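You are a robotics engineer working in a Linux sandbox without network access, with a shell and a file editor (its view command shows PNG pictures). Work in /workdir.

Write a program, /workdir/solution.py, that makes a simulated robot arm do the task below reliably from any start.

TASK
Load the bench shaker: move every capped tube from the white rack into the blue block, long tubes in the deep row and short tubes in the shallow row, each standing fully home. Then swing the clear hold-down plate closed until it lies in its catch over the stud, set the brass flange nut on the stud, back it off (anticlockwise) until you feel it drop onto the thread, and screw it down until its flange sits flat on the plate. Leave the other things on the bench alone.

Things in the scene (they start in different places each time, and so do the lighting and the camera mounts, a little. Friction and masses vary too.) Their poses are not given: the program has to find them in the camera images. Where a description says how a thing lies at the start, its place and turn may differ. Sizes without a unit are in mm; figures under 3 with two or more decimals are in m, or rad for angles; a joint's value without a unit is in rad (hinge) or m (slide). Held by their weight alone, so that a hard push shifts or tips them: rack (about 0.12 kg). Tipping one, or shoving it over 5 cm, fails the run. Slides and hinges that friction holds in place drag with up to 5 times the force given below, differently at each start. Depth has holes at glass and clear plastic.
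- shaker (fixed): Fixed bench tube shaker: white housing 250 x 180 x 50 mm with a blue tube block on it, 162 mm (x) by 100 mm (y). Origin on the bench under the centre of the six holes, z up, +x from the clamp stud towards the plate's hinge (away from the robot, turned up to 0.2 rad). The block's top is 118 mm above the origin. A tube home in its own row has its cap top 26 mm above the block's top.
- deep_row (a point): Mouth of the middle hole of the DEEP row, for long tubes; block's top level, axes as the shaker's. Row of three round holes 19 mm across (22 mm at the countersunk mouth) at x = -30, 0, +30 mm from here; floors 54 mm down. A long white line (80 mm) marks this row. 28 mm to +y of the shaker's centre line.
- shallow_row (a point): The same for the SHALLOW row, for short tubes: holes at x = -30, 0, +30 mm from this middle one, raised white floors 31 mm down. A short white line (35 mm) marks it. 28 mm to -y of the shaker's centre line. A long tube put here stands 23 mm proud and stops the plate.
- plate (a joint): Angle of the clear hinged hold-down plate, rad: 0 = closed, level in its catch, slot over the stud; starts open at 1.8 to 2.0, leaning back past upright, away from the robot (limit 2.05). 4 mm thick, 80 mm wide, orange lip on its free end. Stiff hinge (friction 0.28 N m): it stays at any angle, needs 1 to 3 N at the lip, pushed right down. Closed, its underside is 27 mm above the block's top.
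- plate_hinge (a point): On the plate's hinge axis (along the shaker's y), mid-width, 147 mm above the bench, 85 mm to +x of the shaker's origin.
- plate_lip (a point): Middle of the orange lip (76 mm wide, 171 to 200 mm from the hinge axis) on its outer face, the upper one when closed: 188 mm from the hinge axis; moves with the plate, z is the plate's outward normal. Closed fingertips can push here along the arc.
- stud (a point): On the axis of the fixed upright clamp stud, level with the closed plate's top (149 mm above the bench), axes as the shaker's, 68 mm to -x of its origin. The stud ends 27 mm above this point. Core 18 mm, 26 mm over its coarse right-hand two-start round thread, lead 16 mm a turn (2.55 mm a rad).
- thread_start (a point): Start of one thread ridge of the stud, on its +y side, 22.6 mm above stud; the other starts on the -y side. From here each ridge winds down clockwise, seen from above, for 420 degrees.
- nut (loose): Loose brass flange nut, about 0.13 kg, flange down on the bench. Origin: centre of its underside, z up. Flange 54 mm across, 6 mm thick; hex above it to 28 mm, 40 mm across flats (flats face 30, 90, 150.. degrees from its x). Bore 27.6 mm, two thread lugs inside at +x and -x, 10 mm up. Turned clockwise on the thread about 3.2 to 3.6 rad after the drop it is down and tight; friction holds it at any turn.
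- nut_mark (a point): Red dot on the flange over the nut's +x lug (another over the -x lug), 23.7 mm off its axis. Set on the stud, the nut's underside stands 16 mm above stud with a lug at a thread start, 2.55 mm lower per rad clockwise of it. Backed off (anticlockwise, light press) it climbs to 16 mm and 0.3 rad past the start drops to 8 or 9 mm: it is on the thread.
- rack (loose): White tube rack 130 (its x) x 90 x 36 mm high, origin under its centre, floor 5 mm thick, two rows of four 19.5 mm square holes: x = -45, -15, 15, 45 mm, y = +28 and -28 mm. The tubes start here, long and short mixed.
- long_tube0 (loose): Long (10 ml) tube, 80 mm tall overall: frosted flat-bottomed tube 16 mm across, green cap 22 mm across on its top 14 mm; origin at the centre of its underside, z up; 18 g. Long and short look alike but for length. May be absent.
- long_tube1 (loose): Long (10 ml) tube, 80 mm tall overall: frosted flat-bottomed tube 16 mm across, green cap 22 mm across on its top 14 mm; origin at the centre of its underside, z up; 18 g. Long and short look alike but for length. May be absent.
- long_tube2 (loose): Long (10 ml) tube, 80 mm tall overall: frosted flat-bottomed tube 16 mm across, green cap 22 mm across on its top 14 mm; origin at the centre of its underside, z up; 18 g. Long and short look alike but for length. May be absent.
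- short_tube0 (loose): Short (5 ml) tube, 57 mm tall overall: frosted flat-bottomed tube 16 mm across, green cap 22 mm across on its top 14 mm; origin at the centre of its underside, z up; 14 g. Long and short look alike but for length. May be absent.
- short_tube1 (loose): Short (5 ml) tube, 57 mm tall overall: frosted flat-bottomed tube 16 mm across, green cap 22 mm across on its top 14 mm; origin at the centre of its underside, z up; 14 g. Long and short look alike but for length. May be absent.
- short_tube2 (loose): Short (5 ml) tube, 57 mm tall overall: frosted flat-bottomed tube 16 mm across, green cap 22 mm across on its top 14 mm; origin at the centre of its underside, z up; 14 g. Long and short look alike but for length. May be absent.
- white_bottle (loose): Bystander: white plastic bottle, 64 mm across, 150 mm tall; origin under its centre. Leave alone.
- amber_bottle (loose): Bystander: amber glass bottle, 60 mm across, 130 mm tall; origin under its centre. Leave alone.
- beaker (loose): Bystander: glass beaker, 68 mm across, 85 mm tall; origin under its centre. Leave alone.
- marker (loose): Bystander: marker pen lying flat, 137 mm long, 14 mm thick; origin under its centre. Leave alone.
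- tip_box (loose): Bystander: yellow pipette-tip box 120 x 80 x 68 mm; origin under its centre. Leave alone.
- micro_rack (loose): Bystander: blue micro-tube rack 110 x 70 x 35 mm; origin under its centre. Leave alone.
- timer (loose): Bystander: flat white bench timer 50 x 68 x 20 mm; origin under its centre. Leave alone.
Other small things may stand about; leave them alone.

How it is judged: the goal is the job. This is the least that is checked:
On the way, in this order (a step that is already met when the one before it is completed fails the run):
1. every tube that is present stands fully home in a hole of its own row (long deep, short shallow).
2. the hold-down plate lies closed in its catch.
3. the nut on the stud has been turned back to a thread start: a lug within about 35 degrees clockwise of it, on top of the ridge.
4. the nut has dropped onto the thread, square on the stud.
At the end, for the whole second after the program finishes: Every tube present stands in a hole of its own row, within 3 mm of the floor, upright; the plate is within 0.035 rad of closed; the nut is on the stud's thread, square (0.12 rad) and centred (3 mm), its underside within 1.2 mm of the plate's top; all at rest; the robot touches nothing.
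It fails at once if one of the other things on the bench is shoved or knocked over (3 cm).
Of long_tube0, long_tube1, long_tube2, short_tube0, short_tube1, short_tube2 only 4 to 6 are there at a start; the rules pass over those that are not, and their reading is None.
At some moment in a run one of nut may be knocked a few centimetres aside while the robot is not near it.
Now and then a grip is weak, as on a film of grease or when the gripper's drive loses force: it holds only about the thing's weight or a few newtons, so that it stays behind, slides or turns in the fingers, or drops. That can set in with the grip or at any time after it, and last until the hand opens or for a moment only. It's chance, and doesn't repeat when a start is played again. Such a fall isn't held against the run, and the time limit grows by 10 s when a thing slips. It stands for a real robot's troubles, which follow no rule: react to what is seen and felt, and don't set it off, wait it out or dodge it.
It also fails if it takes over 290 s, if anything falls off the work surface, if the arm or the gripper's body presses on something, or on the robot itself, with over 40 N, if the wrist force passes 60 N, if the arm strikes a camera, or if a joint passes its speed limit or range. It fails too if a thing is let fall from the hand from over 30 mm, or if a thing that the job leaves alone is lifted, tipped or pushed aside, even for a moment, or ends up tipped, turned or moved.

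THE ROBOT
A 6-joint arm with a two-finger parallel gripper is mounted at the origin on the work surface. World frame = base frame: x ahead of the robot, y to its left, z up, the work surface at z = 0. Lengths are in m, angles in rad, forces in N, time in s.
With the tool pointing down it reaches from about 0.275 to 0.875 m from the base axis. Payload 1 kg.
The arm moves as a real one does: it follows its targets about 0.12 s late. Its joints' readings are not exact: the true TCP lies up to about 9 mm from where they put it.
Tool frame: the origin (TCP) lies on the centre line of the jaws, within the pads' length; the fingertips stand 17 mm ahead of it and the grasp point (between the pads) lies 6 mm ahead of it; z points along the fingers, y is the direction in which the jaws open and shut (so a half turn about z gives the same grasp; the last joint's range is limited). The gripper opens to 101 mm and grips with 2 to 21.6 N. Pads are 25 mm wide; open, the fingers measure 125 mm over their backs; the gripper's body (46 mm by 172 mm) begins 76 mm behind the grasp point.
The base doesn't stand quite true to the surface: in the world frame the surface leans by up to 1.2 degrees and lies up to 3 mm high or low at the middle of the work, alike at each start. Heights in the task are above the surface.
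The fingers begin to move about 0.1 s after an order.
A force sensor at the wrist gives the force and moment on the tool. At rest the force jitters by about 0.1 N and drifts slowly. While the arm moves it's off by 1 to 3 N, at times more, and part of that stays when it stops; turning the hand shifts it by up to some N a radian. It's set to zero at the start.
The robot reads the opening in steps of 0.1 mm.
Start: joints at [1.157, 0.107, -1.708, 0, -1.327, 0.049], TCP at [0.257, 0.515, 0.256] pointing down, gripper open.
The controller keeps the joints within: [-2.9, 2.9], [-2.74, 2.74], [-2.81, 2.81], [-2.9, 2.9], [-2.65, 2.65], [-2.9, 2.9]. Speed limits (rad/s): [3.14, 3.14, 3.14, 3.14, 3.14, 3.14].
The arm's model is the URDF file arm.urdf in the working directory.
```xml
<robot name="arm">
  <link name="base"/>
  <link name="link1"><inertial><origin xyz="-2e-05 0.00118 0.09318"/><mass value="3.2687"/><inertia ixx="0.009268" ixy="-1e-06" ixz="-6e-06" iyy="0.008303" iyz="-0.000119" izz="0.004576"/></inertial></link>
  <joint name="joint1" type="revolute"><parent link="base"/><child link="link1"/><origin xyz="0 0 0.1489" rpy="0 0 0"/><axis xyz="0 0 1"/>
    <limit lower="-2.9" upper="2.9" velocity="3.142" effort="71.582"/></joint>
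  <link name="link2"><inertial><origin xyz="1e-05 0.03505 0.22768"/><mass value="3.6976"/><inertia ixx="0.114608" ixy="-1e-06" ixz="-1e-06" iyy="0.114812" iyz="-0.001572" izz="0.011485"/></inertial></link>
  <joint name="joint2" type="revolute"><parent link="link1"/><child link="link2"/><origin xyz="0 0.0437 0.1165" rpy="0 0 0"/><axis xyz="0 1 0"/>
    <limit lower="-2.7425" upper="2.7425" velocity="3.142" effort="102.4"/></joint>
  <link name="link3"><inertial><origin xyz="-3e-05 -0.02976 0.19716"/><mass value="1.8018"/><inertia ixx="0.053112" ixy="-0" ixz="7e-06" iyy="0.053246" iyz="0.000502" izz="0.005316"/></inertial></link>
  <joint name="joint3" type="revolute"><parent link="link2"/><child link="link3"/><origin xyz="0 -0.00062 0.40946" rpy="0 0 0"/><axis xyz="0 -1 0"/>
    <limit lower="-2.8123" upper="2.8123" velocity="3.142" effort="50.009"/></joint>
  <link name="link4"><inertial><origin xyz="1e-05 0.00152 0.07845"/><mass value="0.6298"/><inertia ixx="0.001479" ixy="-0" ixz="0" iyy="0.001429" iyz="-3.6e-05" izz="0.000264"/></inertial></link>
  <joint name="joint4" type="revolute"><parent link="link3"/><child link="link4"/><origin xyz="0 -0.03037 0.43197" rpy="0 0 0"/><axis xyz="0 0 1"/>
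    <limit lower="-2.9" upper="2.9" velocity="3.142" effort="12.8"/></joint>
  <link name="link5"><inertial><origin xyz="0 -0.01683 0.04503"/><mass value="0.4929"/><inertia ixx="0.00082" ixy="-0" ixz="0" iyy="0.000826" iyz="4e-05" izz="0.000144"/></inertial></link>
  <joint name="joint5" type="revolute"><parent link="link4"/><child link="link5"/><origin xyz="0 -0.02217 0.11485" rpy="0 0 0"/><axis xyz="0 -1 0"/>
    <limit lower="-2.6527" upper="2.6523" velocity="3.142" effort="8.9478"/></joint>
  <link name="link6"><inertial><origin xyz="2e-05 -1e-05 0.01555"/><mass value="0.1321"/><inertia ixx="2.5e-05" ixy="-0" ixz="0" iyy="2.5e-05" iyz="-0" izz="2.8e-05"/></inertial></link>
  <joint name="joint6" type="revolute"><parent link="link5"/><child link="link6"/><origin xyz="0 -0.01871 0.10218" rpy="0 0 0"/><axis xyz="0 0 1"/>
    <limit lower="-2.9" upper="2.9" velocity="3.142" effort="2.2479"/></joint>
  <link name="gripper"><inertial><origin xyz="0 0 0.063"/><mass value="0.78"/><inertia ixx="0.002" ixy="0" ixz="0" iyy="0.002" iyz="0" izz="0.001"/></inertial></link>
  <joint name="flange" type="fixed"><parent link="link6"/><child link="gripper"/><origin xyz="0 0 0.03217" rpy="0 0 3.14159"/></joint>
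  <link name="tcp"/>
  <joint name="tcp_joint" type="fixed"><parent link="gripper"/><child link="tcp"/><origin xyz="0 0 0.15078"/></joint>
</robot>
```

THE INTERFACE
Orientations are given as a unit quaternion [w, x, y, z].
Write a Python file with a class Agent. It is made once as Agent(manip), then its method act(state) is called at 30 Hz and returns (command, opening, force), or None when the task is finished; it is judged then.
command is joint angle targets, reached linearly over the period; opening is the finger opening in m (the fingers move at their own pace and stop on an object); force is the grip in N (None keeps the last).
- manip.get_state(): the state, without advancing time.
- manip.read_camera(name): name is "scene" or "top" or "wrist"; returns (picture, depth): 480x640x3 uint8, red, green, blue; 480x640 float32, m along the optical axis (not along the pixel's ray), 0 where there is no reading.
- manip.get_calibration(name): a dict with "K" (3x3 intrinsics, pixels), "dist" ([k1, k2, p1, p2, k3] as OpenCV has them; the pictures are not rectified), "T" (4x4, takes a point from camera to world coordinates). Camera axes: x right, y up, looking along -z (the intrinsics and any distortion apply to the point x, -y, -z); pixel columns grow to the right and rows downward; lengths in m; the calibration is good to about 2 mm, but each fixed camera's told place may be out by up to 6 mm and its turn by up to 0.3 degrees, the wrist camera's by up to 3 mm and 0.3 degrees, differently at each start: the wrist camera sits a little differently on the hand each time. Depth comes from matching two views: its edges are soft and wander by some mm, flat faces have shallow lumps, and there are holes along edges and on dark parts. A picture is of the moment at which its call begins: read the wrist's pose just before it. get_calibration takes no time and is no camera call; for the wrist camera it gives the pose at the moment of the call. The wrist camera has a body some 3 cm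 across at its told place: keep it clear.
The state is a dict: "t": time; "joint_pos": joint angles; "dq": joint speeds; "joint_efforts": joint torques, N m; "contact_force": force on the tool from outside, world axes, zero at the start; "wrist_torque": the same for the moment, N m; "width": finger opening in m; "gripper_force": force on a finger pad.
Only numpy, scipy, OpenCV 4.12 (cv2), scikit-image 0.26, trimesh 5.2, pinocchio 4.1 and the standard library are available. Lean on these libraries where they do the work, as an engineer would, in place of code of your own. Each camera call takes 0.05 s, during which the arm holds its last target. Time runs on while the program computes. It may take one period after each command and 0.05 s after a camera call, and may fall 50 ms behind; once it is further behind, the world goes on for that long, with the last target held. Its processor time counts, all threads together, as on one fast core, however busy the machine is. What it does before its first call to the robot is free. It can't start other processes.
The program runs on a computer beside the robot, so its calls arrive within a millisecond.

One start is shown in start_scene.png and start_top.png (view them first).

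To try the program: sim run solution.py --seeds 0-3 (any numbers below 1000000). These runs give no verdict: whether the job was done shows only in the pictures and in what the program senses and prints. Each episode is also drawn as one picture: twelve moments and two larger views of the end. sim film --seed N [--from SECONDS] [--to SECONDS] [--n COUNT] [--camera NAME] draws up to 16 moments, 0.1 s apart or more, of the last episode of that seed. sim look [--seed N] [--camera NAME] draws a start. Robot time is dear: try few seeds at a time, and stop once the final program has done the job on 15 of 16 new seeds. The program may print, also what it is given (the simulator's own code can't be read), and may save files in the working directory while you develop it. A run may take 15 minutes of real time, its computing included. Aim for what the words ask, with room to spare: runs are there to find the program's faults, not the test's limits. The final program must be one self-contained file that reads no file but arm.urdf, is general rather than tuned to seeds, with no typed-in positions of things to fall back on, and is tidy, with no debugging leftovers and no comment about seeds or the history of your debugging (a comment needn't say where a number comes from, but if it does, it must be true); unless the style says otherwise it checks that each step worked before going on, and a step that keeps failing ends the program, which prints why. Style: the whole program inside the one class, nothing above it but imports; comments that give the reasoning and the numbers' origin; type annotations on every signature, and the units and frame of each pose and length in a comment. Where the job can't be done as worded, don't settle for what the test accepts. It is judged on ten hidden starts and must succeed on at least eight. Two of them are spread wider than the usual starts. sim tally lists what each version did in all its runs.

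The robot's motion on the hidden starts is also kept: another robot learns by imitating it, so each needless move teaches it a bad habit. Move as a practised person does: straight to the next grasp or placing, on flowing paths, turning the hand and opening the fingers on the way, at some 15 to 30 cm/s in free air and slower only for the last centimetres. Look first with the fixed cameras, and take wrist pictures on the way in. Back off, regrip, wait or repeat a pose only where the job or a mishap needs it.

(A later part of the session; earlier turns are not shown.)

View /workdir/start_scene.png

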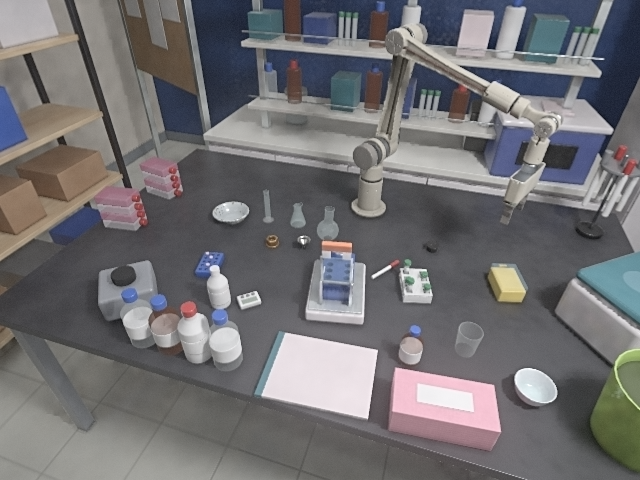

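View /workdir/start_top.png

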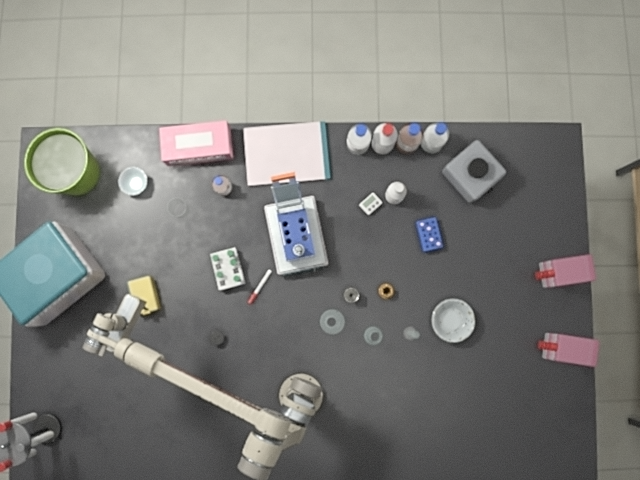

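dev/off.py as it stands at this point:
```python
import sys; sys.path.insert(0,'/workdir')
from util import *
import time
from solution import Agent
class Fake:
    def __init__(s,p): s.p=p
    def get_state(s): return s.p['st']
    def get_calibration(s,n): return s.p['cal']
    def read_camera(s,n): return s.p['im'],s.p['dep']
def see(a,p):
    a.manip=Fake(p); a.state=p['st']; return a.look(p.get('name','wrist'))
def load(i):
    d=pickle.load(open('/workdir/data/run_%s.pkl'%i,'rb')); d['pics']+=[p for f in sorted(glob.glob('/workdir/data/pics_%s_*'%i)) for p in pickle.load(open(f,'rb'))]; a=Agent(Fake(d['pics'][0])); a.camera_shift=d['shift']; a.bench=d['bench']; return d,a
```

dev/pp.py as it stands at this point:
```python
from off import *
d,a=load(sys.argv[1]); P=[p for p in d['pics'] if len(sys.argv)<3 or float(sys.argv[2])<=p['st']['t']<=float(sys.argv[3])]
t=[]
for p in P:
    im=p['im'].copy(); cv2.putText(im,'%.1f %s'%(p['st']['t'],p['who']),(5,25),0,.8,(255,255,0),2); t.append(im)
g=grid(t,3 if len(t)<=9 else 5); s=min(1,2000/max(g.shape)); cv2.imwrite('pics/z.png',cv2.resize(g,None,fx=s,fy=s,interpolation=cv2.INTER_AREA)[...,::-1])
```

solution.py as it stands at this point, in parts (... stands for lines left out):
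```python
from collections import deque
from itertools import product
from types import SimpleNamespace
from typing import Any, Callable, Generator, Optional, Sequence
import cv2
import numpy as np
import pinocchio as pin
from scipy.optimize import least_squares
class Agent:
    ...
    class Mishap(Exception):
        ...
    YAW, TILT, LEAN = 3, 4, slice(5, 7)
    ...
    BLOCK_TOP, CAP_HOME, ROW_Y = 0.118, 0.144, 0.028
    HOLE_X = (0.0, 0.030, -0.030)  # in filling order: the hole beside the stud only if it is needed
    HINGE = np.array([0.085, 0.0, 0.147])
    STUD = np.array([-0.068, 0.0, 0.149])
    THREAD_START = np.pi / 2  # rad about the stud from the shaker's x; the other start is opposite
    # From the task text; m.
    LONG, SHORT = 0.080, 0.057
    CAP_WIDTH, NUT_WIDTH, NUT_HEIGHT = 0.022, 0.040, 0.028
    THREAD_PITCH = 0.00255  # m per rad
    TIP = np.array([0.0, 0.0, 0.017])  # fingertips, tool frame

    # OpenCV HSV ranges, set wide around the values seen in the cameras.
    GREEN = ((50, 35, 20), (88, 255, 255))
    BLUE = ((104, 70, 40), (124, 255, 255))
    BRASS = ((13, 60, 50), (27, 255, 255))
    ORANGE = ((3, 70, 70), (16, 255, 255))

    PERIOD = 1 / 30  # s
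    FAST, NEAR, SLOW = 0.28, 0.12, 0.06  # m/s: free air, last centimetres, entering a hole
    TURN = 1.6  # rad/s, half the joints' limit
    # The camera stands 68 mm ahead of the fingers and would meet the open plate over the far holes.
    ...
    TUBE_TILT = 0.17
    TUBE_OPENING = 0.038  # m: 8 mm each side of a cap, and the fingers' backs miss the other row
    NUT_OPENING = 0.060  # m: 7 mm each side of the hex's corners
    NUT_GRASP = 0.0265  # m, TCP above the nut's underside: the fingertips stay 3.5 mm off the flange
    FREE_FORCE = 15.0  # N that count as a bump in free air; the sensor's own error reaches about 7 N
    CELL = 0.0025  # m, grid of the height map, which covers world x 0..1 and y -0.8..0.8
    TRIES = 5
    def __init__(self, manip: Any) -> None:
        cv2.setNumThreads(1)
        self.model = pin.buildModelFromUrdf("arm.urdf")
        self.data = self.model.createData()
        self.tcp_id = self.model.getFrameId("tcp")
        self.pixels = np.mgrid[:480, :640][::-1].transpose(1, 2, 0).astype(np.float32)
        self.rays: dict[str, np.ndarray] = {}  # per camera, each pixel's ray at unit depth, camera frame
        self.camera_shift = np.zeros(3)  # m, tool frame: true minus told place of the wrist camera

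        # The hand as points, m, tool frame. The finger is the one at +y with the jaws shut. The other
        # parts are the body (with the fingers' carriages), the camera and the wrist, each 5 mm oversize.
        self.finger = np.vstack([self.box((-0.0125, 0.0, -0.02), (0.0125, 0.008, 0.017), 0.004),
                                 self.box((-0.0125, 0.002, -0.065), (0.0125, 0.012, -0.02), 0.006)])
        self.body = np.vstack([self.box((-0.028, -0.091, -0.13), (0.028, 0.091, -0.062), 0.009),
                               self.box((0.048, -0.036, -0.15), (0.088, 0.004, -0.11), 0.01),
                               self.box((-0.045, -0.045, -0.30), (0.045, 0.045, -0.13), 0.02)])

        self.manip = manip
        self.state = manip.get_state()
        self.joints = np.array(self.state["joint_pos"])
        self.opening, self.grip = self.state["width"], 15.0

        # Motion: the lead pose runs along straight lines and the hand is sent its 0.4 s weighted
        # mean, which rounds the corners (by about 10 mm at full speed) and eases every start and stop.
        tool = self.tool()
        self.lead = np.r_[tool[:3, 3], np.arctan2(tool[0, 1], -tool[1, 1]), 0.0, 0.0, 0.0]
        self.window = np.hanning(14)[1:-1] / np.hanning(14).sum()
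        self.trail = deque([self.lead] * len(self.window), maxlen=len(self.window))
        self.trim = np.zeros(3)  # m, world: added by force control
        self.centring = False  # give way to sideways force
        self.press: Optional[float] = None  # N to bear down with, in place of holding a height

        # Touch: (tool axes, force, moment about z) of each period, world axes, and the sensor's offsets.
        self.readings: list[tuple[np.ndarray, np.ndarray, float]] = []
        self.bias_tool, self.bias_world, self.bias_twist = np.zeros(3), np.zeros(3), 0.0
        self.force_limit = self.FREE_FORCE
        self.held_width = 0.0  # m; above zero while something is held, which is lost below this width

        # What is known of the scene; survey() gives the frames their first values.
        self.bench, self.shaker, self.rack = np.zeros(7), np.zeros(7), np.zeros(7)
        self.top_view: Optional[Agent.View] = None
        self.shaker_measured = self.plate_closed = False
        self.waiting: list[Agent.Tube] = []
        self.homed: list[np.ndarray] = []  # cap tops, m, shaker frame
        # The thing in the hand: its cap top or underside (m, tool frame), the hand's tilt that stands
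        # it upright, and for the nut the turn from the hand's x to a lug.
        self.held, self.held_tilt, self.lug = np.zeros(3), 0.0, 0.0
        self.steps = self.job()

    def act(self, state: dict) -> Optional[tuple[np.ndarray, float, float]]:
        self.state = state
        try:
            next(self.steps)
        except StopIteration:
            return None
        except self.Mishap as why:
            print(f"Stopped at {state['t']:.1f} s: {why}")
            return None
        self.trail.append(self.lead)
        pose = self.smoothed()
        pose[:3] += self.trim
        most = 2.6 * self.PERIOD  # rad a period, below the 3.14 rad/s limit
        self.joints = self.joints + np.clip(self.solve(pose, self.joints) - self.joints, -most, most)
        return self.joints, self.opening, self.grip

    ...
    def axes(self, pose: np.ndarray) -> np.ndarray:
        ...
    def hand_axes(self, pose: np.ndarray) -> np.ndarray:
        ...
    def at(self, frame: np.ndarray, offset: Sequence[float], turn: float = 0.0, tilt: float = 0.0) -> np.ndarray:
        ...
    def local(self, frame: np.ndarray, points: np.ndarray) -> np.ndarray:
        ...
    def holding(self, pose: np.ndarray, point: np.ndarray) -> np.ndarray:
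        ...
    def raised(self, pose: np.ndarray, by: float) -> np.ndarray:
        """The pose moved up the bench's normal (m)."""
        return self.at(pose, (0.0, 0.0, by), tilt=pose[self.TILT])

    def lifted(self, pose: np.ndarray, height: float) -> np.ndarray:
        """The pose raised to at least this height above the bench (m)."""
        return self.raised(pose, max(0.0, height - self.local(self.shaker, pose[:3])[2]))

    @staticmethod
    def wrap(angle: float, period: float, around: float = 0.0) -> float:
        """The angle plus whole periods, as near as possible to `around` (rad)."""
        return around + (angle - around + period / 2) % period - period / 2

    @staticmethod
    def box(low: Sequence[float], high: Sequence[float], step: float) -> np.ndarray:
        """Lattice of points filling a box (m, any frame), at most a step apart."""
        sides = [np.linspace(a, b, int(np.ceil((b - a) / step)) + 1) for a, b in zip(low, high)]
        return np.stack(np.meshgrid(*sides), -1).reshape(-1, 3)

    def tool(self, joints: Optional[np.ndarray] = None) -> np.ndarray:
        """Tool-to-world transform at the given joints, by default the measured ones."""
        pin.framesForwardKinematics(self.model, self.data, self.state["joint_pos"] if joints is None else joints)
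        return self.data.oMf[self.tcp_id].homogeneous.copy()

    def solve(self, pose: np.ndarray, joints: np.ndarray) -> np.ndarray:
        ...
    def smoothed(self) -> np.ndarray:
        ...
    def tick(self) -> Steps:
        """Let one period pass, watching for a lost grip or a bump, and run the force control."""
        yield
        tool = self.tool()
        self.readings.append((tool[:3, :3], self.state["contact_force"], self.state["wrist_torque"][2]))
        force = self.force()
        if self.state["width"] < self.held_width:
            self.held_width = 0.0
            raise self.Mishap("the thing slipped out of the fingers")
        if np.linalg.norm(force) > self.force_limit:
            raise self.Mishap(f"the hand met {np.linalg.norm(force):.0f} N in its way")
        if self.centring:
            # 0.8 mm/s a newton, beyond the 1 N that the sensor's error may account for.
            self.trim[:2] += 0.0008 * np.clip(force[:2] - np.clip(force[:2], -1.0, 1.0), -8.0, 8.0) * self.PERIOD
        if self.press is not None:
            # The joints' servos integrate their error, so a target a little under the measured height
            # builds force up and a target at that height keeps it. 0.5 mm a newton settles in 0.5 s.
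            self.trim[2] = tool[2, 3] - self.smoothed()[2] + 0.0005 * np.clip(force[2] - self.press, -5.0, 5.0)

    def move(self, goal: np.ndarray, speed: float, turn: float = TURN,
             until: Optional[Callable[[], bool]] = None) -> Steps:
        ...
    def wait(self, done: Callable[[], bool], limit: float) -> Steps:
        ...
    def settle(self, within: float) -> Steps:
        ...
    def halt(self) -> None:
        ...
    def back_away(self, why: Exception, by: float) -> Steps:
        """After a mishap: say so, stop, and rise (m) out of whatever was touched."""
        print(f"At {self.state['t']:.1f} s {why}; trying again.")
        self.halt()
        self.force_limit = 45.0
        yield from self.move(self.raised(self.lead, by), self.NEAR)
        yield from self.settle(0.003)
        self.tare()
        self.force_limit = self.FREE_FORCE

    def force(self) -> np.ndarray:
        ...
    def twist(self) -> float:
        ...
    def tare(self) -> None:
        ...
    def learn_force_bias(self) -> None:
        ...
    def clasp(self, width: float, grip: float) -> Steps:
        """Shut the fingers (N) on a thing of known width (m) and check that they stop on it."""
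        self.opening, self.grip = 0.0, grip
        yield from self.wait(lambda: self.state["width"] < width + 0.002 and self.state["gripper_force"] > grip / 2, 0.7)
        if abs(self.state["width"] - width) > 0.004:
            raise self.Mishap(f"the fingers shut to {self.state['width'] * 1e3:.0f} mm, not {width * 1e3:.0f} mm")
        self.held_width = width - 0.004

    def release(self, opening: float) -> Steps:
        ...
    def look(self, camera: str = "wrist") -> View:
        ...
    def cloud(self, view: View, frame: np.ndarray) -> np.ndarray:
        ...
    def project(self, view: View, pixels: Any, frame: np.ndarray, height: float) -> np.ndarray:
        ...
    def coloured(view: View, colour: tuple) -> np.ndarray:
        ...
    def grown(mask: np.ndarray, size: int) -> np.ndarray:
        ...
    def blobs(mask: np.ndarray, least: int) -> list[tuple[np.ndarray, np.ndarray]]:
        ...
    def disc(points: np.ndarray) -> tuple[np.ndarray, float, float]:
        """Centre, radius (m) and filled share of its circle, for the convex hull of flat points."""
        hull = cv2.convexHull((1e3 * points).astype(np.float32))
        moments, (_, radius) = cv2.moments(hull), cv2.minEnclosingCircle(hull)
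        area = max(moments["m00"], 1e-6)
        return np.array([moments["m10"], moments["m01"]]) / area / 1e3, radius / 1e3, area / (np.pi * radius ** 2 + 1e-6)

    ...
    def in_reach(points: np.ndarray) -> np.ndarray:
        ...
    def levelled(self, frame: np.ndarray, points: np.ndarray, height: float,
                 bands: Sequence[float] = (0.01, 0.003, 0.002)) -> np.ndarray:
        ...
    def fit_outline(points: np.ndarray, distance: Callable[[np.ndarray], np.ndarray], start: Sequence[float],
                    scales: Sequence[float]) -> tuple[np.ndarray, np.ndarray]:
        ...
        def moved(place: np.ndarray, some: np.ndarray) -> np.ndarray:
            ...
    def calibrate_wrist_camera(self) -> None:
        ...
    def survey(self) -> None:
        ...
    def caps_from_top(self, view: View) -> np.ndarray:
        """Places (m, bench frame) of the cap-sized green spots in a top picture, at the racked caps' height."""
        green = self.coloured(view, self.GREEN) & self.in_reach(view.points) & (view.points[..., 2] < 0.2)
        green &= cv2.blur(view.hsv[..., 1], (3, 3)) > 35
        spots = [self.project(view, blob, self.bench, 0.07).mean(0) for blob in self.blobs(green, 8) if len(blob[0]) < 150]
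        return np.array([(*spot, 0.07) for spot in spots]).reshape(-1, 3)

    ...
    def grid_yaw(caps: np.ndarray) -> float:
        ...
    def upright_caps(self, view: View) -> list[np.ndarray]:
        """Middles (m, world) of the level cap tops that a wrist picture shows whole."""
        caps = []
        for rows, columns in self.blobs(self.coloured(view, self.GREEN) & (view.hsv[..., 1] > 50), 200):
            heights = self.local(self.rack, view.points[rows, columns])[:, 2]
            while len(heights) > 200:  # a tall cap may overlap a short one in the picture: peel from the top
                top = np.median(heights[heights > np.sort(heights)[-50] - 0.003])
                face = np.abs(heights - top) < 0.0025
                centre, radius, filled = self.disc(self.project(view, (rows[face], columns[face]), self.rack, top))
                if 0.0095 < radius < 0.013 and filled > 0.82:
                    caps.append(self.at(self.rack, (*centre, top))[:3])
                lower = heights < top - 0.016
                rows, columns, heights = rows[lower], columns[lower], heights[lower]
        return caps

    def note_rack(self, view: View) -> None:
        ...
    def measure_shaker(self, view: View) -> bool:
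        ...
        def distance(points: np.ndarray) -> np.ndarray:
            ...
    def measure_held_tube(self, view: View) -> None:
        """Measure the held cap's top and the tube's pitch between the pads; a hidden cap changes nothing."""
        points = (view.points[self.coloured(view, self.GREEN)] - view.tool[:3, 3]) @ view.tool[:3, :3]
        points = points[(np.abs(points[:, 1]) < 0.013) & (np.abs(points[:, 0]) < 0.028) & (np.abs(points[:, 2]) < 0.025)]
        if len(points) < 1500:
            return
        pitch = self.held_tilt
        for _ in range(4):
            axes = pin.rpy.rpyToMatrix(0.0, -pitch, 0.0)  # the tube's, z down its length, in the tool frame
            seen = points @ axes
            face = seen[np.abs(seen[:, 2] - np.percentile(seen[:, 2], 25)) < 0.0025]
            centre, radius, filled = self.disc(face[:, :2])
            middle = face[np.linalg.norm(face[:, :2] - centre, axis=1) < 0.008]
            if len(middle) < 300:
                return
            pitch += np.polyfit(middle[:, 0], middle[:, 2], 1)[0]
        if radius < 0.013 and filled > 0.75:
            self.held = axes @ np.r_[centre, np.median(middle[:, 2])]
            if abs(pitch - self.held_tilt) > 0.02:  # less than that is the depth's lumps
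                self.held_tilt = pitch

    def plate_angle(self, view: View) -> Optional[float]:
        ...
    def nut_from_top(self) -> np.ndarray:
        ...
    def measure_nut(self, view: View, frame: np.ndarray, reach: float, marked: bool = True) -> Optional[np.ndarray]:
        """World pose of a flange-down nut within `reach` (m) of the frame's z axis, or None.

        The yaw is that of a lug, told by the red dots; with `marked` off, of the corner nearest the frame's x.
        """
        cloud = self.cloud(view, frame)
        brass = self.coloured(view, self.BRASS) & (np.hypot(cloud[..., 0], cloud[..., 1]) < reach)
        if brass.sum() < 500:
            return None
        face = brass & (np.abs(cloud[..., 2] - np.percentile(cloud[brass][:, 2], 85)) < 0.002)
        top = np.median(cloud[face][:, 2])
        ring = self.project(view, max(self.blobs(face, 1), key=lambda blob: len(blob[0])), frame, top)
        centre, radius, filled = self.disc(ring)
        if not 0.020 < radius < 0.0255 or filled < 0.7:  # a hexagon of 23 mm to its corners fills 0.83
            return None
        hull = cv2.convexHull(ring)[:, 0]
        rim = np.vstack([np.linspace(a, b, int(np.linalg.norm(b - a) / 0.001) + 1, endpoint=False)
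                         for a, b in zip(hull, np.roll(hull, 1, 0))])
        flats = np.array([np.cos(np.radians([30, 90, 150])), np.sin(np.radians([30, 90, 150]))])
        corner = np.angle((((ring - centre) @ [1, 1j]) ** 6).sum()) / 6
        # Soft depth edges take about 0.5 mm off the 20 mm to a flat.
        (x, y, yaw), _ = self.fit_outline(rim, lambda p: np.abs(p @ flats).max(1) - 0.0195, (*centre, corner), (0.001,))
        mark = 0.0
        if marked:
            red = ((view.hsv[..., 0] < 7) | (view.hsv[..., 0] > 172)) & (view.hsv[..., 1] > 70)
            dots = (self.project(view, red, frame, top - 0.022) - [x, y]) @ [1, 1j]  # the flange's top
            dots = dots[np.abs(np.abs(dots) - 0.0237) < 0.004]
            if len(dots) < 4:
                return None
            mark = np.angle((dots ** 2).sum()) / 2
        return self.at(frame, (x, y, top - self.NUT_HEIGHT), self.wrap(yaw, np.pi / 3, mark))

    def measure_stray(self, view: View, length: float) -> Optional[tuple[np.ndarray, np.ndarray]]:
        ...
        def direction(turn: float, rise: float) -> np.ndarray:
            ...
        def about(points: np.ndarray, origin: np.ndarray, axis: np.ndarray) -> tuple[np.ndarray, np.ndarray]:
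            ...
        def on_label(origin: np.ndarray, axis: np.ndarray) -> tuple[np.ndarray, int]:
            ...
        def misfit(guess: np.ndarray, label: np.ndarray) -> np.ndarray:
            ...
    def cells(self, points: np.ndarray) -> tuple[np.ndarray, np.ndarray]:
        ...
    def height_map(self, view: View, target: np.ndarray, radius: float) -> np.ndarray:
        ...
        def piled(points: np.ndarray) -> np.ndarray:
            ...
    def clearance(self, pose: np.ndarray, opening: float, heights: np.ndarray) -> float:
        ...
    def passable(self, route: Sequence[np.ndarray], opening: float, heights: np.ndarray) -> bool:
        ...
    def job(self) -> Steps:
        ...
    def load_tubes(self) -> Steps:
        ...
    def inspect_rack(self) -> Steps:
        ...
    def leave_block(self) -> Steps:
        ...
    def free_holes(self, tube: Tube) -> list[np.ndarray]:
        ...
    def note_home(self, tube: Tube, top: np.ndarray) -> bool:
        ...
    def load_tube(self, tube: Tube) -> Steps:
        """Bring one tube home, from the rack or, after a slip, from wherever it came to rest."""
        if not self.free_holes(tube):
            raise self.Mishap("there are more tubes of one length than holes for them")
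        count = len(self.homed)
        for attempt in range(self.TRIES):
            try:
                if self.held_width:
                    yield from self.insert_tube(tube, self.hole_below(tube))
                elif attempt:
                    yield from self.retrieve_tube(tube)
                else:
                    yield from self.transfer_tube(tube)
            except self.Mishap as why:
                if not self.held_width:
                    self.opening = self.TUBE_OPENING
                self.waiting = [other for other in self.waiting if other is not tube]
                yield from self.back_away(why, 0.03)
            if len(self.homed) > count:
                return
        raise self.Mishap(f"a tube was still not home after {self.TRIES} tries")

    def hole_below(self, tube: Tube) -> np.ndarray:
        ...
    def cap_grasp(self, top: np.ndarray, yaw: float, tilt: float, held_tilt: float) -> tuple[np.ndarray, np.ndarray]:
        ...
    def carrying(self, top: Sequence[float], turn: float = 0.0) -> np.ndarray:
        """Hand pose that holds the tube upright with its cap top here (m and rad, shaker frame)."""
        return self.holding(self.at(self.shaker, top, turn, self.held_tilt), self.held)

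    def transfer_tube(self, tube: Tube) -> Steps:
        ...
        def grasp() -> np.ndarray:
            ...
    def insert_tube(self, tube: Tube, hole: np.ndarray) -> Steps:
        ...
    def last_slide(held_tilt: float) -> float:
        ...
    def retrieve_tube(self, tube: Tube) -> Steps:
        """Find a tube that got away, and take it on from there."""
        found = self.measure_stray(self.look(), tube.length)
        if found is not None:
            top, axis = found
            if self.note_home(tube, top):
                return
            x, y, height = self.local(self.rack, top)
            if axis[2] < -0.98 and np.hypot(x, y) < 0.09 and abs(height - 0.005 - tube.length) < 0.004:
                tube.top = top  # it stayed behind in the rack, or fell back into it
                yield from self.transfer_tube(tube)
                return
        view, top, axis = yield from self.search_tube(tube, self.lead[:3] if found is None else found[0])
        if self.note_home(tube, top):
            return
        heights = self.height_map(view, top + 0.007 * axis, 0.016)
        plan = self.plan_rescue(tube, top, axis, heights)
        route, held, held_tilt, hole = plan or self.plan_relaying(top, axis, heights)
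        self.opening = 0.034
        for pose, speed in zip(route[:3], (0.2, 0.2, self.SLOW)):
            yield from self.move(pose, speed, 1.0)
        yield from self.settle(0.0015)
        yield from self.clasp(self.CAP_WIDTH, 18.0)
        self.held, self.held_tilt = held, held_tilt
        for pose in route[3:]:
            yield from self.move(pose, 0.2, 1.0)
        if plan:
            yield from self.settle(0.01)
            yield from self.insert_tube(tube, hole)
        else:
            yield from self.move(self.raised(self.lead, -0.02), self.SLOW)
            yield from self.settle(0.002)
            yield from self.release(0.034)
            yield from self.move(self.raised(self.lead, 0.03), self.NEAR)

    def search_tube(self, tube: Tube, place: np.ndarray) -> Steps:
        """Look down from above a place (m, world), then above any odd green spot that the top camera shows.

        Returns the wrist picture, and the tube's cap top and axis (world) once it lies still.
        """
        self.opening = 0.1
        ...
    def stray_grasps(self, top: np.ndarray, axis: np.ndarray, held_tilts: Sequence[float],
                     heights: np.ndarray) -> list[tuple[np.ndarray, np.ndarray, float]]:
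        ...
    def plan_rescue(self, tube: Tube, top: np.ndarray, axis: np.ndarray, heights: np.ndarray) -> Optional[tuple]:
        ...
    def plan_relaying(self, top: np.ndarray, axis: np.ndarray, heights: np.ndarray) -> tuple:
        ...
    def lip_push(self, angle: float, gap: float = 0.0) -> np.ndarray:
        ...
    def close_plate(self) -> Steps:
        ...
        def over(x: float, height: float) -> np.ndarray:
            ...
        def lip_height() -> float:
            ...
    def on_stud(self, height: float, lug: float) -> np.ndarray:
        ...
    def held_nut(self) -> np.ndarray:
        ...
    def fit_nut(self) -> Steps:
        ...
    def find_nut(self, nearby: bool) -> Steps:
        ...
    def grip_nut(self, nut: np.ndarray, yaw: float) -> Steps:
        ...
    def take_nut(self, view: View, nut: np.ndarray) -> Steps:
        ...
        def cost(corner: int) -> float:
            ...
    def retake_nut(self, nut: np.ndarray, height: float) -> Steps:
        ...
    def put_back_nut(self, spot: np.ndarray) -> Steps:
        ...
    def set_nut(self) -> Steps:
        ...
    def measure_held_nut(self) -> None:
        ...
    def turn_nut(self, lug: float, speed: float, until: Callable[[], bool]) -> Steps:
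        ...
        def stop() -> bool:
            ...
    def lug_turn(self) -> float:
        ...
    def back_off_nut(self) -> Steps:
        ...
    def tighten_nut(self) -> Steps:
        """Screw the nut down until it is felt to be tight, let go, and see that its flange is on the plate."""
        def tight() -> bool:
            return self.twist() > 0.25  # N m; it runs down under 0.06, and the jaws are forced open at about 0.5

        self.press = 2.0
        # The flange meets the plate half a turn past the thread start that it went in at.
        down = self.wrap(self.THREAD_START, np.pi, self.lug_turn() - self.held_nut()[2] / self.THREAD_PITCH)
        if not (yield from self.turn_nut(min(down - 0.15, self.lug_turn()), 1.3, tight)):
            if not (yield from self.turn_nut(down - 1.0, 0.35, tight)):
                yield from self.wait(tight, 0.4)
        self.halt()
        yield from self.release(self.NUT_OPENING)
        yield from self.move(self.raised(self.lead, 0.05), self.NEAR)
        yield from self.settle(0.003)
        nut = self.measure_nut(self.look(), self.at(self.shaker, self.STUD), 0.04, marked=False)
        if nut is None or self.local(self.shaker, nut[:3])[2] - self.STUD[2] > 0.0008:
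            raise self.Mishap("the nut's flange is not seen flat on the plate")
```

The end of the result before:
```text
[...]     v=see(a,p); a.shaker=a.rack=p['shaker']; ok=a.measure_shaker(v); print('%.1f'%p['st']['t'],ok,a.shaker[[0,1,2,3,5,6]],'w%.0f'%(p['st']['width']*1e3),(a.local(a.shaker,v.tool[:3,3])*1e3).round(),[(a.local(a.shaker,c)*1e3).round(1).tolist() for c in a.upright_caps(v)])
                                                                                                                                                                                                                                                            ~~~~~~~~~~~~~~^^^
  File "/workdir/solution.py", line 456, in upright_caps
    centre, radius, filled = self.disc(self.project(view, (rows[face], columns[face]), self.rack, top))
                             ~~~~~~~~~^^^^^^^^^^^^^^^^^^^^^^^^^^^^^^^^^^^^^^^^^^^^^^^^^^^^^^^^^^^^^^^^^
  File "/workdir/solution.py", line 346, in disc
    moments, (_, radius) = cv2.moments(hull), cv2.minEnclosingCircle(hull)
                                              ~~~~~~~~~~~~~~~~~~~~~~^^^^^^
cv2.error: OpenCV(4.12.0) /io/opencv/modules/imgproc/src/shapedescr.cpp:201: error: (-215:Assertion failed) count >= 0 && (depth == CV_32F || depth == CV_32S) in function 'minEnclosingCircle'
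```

```bash
cd /workdir; cat > dev/t6.py <<'E'
from off import *
import pinocchio as pin
for i in sys.argv[1:]:
  d,a=load(i)
  for p in d['pics']:
    if p['who'] in('insert_tube','place_tube') and p['st']['width']<.023:
        view=v=see(a,p)
        points = (view.points[a.coloured(view, a.GREEN)] - view.tool[:3, 3]) @ view.tool[:3, :3]
        points = points[(np.abs(points[:, 1]) < 0.013) & (np.abs(points[:, 0]) < 0.028) & (np.abs(points[:, 2]) < 0.025)]
        seen=points@pin.rpy.rpyToMatrix(0.,-.17,0.); face = seen[np.abs(seen[:, 2] - np.percentile(seen[:, 2], 25)) < 0.0025]
        c,r,f=a.disc(face[:,:2]); m=face[np.linalg.norm(face[:,:2]-c,axis=1)<.008]
        print(i,'%.1f'%p['st']['t'],np.linalg.lstsq(np.c_[m[:,:2],np.ones(len(m))],m[:,2])[0],c,'%.4f %.2f'%(r,f),p['st']['width'])
E
python3 dev/t6.py 891185577 891185716 891185756 778548356; python3 dev/pp.py 891185577 11 12
```

```text
891185577 4.3 [-0.0023 -0.0144  0.0028] [-0.0008 -0.    ] 0.0111 0.89 0.02121
891185577 4.8 [-0.005  -0.0165  0.0027] [-0.0007 -0.0001] 0.0108 0.90 0.02121
891185577 11.9 [-0.0036 -0.0543  0.0024] [-0.0015 -0.0003] 0.0117 0.81 0.021311
891185716 4.6 [ 0.0026 -0.0053  0.003 ] [-0.0009 -0.0003] 0.0119 0.79 0.02121
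891185716 5.0 [-0.0011 -0.0068  0.003 ] [-0.0009  0.    ] 0.0109 0.90 0.02121
891185716 11.0 [ 0.0011 -0.0127  0.0028] [-0.0005 -0.0001] 0.0113 0.86 0.02121
891185716 17.2 [ 0.0057 -0.0132  0.0029] [-0.0005  0.    ] 0.0111 0.89 0.02121
891185716 24.0 [-0.0024 -0.0139  0.0028] [-0.0007  0.0001] 0.0112 0.85 0.02121
891185716 31.0 [-0.0006 -0.0107  0.0027] [-0.0005 -0.    ] 0.0114 0.84 0.02121
891185716 38.1 [ 0.0012 -0.008   0.0026] [-0.001   0.0002] 0.0119 0.78 0.02121
891185756 4.6 [ 0.0019 -0.0073  0.0025] [-0.0013 -0.0003] 0.0120 0.81 0.02121
891185756 5.1 [ 0.0043 -0.011   0.0025] [-0.0012 -0.0001] 0.0118 0.82 0.02121
891185756 9.3 [-0.0009 -0.0158  0.0031] [0.0004 0.    ] 0.0113 0.89 0.02121
891185756 14.3 [ 0.0002 -0.0215  0.0025] [-0.0006 -0.0004] 0.0118 0.80 0.02121
891185756 19.6 [ 0.0017 -0.0169  0.0024] [-0.001  -0.0001] 0.0112 0.88 0.02121
891185756 24.4 [ 0.0068 -0.0115  0.0026] [-0.0009 -0.0005] 0.0123 0.77 0.02121
778548356 4.5 [-0.0054 -0.0142  0.0017] [ 0.0005 -0.0001] 0.0120 0.80 0.02121
778548356 4.8 [-0.0048 -0.0076  0.0017] [ 0.0006 -0.0001] 0.0120 0.81 0.02121
778548356 10.9 [-0.0073 -0.0287  0.0015] [0.002  0.0002] 0.0116 0.87 0.02121
778548356 11.2 [ 0.001  -0.0243  0.0015] [0.0021 0.0002] 0.0116 0.87 0.02121
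778548356 18.1 [-0.     -0.0383  0.0019] [0.0008 0.    ] 0.0113 0.89 0.021311
778548356 18.5 [-0.0044 -0.0334  0.0019] [ 0.0008 -0.    ] 0.0116 0.83 0.021311
778548356 25.6 [ 0.0004 -0.0389  0.0015] [-0.0007 -0.0001] 0.0122 0.77 0.021311
778548356 25.9 [ 0.0011 -0.0363  0.0015] [-0.0008 -0.0001] 0.0122 0.77 0.021311
```

```bash
cd /workdir; cat > dev/ed.py <<'E'
def edit(pairs,f='/workdir/solution.py'):
    s=open(f).read()
    for a,b in pairs:
        assert s.count(a)==1,(s.count(a),a)
        s=s.replace(a,b)
    open(f,'w').write(s)
E
cat > dev/e1.py <<'E'
from ed import edit
edit([
("GREEN = ((50, 35, 20), (88, 255, 255))","GREEN = ((50, 35, 20), (82, 255, 255))"),
("BRASS = ((13, 60, 50), (27, 255, 255))","BRASS = ((13, 50, 40), (35, 255, 255))"),
("""the hand's tilt that stands
        # it upright, and for the nut the turn from the hand's x to a lug.
        self.held, self.held_tilt, self.lug = np.zeros(3), 0.0, 0.0""","""the hand's tilt and sideways
        # lean that stand it upright, and for the nut the turn from the hand's x to a lug.
        self.held, self.held_tilt, self.held_roll, self.lug = np.zeros(3), 0.0, 0.0, 0.0"""),
("""self.force_limit:
            raise""","""self.force_limit:
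            self.halt()
            raise"""),
('''say so, stop, and rise''','''say so, and rise'''),
('''trying again.")
        self.halt()
''','''trying again.")
'''),
("""            except self.Mishap as why:
                self.halt()
""","""            except self.Mishap as why:
                if self.centring:
                    self.halt()
"""),
("""        hull = cv2.convexHull((1e3 * points)""","""        if len(points) < 3:
            return np.zeros(2), 0.0, 0.0
        hull = cv2.convexHull((1e3 * points)"""),
("""        green &= cv2.blur(view.hsv[..., 1], (3, 3)) > 35
        spots = [self.project(view, blob, self.bench, 0.07).mean(0) for blob in self.blobs(green, 8) if len(blob[0]) < 150]
""","""        green &= cv2.blur(view.hsv[..., 1], (3, 3)) > 35
        spots = [self.project(view, blob, self.bench, 0.07).mean(0) for blob in self.blobs(green, 8)
                 if len(blob[0]) < 150 and 56 < np.median(view.hsv[blob][:, 0]) < 77]
"""),
("""                top = np.median(heights[heights > np.sort(heights)[-50] - 0.003])
""","""                top = self.top_level(heights)
"""),
("filled > 0.82:","filled > 0.78:"),
("""    @staticmethod
    def in_reach""","""    @staticmethod
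    def top_level(heights: np.ndarray) -> float:
        \"\"\"Height (m) of a thing's top face, from the heights of its pixels; the 100 highest may be noise.\"\"\"
        return float(np.median(heights[np.abs(heights - np.sort(heights)[-100]) < 0.003]))

    @staticmethod
    def in_reach"""),
("""        face = brass & (np.abs(cloud[..., 2] - np.percentile(cloud[brass][:, 2], 85)) < 0.002)
        top = np.median(cloud[face][:, 2])
""","""        top = self.top_level(cloud[brass][:, 2])
        face = brass & (np.abs(cloud[..., 2] - top) < 0.002)
"""),
("""        mark = 0.0
        if marked:
            red = ((view.hsv[..., 0] < 7) | (view.hsv[..., 0] > 172)) & (view.hsv[..., 1] > 70)
            dots = (self.project(view, red, frame, top - 0.022) - [x, y]) @ [1, 1j]  # the flange's top
            dots = dots[np.abs(np.abs(dots) - 0.0237) < 0.004]
            if len(dots) < 4:
                return None
            mark = np.angle((dots ** 2).sum()) / 2
        return self.at(frame, (x, y, top - self.NUT_HEIGHT), self.wrap(yaw, np.pi / 3, mark))
""","""        yaw = self.wrap(yaw, np.pi / 3)
        if marked:
            # A dot is a few pixels wide and its colour blurs into the brass, so the three pairs of corners
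            # are compared: the marked pair has clearly the reddest pixels on the flange beside it.
            flange = (view.hsv[..., 1] > 55) & (np.hypot(cloud[..., 0] - x, cloud[..., 1] - y) < 0.035)
            spots = (self.project(view, flange, frame, top - 0.022) - [x, y]) @ [1, 1j]
            hues = self.wrap(view.hsv[flange][:, 0].astype(float), 180.0)
            corners = yaw + np.arange(3) * np.pi / 3
            beside = [np.minimum(np.abs(spots - dot), np.abs(spots + dot)) < 0.003 for dot in 0.0237 * np.exp(1j * corners)]
            reddest = np.array([np.sort(np.r_[hues[pixels], np.full(6, 30.0)])[:6].mean() for pixels in beside])
            if np.sort(reddest)[1] - reddest.min() < 3.0:
                return None
            yaw = corners[reddest.argmin()]
        return self.at(frame, (x, y, top - self.NUT_HEIGHT), yaw)
"""),
("and the tube's pitch between the pads; a hidden cap changes nothing.","and, from its slant, how the tube hangs; a hidden cap changes nothing."),
("""            pitch += np.polyfit(middle[:, 0], middle[:, 2], 1)[0]
        if radius < 0.013 and filled > 0.75:
            self.held = axes @ np.r_[centre, np.median(middle[:, 2])]
            if abs(pitch - self.held_tilt) > 0.02:  # less than that is the depth's lumps
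                self.held_tilt = pitch
""","""            forward, sideways, top = np.linalg.lstsq(np.c_[middle[:, :2] - centre, np.ones(len(middle))], middle[:, 2])[0]
            pitch += forward
        if radius < 0.014 and filled > 0.65:
            self.held, self.held_tilt, self.held_roll = axes @ np.r_[centre, top], pitch, -sideways
"""),
("""        return self.holding(self.at(self.shaker, top, turn, self.held_tilt), self.held)
""","""        pose = self.at(self.shaker, top, turn, self.held_tilt)
        pose[self.LEAN] += self.held_roll * self.axes(pose)[:2, 0]
        return self.holding(pose, self.held)
"""),
("""        self.held_width = width - 0.004
""","""        self.held_width, self.held_roll = width - 0.004, 0.0
"""),
("""                tube.top = top  # it stayed behind in the rack, or fell back into it
""","""                tube.top = top  # it stayed behind in the rack, or fell back into it
                self.waiting.append(tube)
"""),
("return self.twist() > 0.25  # N m; it runs down under 0.06, and the jaws are forced open at about 0.5",
 "return self.twist() > 0.11 or abs(self.joints[5]) > 2.84  # N m; running down takes under 0.05"),
("""        if not (yield from self.turn_nut(min(down - 0.15, self.lug_turn()), 1.3, tight)):
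            if not (yield from self.turn_nut(down - 1.0, 0.35, tight)):
                yield from self.wait(tight, 0.4)
""","""        # It was measured to tighten 0.6 to 0.9 rad later, once the lugs have taken up their play.
        if not (yield from self.turn_nut(min(down - 0.5, self.lug_turn()), 1.3, tight)):
            yield from self.turn_nut(down - 1.2, 0.45, tight)
"""),
])
E
cd dev; python3 e1.py; cd ..; cat > dev/t7.py <<'E'
from off import *
for i in sys.argv[1:]:
  d,a=load(i)
  for p in [p for p in d['pics'] if p['name']=='wrist' and ('nut' in p['who'] or (p['who']=='search_tube' and 20<p['st']['t']<22))][:4]:
    v=see(a,p); b=a.blobs(a.coloured(v,a.BRASS),300)
    if not b: continue
    f=a.at(p['shaker'],a.local(p['shaker'],np.median(v.points[b[0]],0))*[1,1,0]); t=time.time(); print(i,p['who'],a.measure_nut(v,f,.09),time.time()-t)
E
python3 dev/t7.py 891185756 778700866 778548356 891185577
cat > dev/drop.py <<'E'

_A2=Agent
class Agent(_A2):
    PLAN={0:0.20,2:0.10}
    def __init__(s,m): super().__init__(m); s.done=set(); s.n=0
    def act(s,st):
        r=super().act(st)
        if r is None: return r
        k=len(s.homed); y=s.local(s.shaker,s.tool()[:3,3])[1]
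        key='nut' if s.plate_closed else k
        if s.held_width and key not in s.done and ((key=='nut' and y>-.13) or (key in s.PLAN and y<s.PLAN[key] and s.local(s.shaker,s.tool()[:3,3])[2]>.19)):
            s.done.add(key); s.n=5; s.w=st['width']+.004; print('INJECT',key,st['t'])
        if s.n: s.n-=1; return r[0],s.w,r[2]
        return r
E
python3 dev/mk.py dev/drop.py; sim run dev/run.py --seeds 2-4
```

```text
891185756 find_nut [ 0.4399 -0.4102  0.0008  1.8424  0.     -0.0032 -0.0284] 0.04179668426513672
891185756 find_nut [ 0.4398 -0.4108  0.0001  1.8287  0.     -0.0032 -0.0284] 0.03469395637512207
891185756 find_nut [ 0.4399 -0.411  -0.      1.8427  0.     -0.0032 -0.0284] 0.029334068298339844
891185756 find_nut [ 0.4395 -0.4098  0.0005  1.8561  0.     -0.0032 -0.0284] 0.03162407875061035
778700866 fit_nut [ 0.5757 -0.3003  0.0035  0.5703  0.      0.0017 -0.0282] 0.020552396774291992
778700866 fit_nut [ 0.5754 -0.3013  0.0034  0.5547  0.      0.0017 -0.0282] 0.027951955795288086
778700866 fit_nut None 0.010893821716308594
778700866 fit_nut [ 0.5067 -0.0039  0.1508  1.1392  0.      0.0017 -0.0282] 0.03269553184509277
778548356 fit_nut [ 0.5048 -0.3537  0.0024  1.2755  0.     -0.0024 -0.0269] 0.023203611373901367
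778548356 fit_nut [ 0.5045 -0.3547  0.0021  1.2791  0.     -0.0024 -0.0269] 0.02915787696838379
778548356 fit_nut None 0.011688470840454102
778548356 fit_nut [ 0.5033 -0.0529  0.1508  1.4826  0.     -0.0024 -0.0269] 0.034047603607177734
891185577 search_tube [ 0.4829 -0.2227  0.0015  0.1965  0.      0.0007 -0.0279] 0.0242462158203125
seed 2: ran (15.05 s, 2.3 s of it while the program computed)
  peaks (forces smoothed over 0.04 s; joint_speed as a share of its limit): {'wrist_N': 1.7, 'joint_speed': 0.42}
  printed:
    ID 268539489
    INJECT 0 4.2
    At 4.6 s the thing slipped out of the fingers; trying again.
    At 6.7 s the fallen tube lies where the hand cannot take it; trying again.
    At 8.9 s the fallen tube lies where the hand cannot take it; trying again.
    At 10.8 s the fallen tube lies where the hand cannot take it; trying again.
    At 13.0 s the fallen tube lies where the hand cannot take it; trying again.
    Stopped at 13.8 s: a tube was still not home after 5 tries
    END 13.8 0 max twist 0.01
seed 3: ran (28.08 s, 3.22 s of it while the program computed)
  peaks (forces smoothed over 0.04 s; joint_speed as a share of its limit): {'wrist_N': 1.58, 'joint_speed': 0.43}
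  printed:
    ID 268899448
    INJECT 0 4.1333
    At 4.5 s the thing slipped out of the fingers; trying again.
    At 20.8 s the fallen tube lies where the hand cannot take it; trying again.
    At 23.4 s the fallen tube lies where the hand cannot take it; trying again.
    At 26.0 s the fallen tube lies where the hand cannot take it; trying again.
    Stopped at 26.8 s: a tube was still not home after 5 tries
    END 26.8 0 max twist 0.03
seed 4: ran (15.97 s, 1.72 s of it while the program computed)
  peaks (forces smoothed over 0.04 s; joint_speed as a share of its limit): {'wrist_N': 1.65, 'joint_speed': 0.16}
  printed:
    ID 268088482
    At 3.3 s the thing slipped out of the fingers; trying again.
    INJECT 0 6.2667
    At 6.6 s the thing slipped out of the fingers; trying again.
    At 9.1 s the fallen tube lies where the hand cannot take it; trying again.
    At 11.5 s the fallen tube lies where the hand cannot take it; trying again.
    At 13.9 s the fallen tube lies where the hand cannot take it; trying again.
    Stopped at 14.7 s: a tube was still not home after 5 tries
    END 14.7 0 max twist 0.03
seed 2 drawn, picture: /workdir/pics/film_18_2.png
seed 3 drawn, picture: /workdir/pics/film_18_3.png
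seed 4 drawn, picture: /workdir/pics/film_18_4.png
3 run
```

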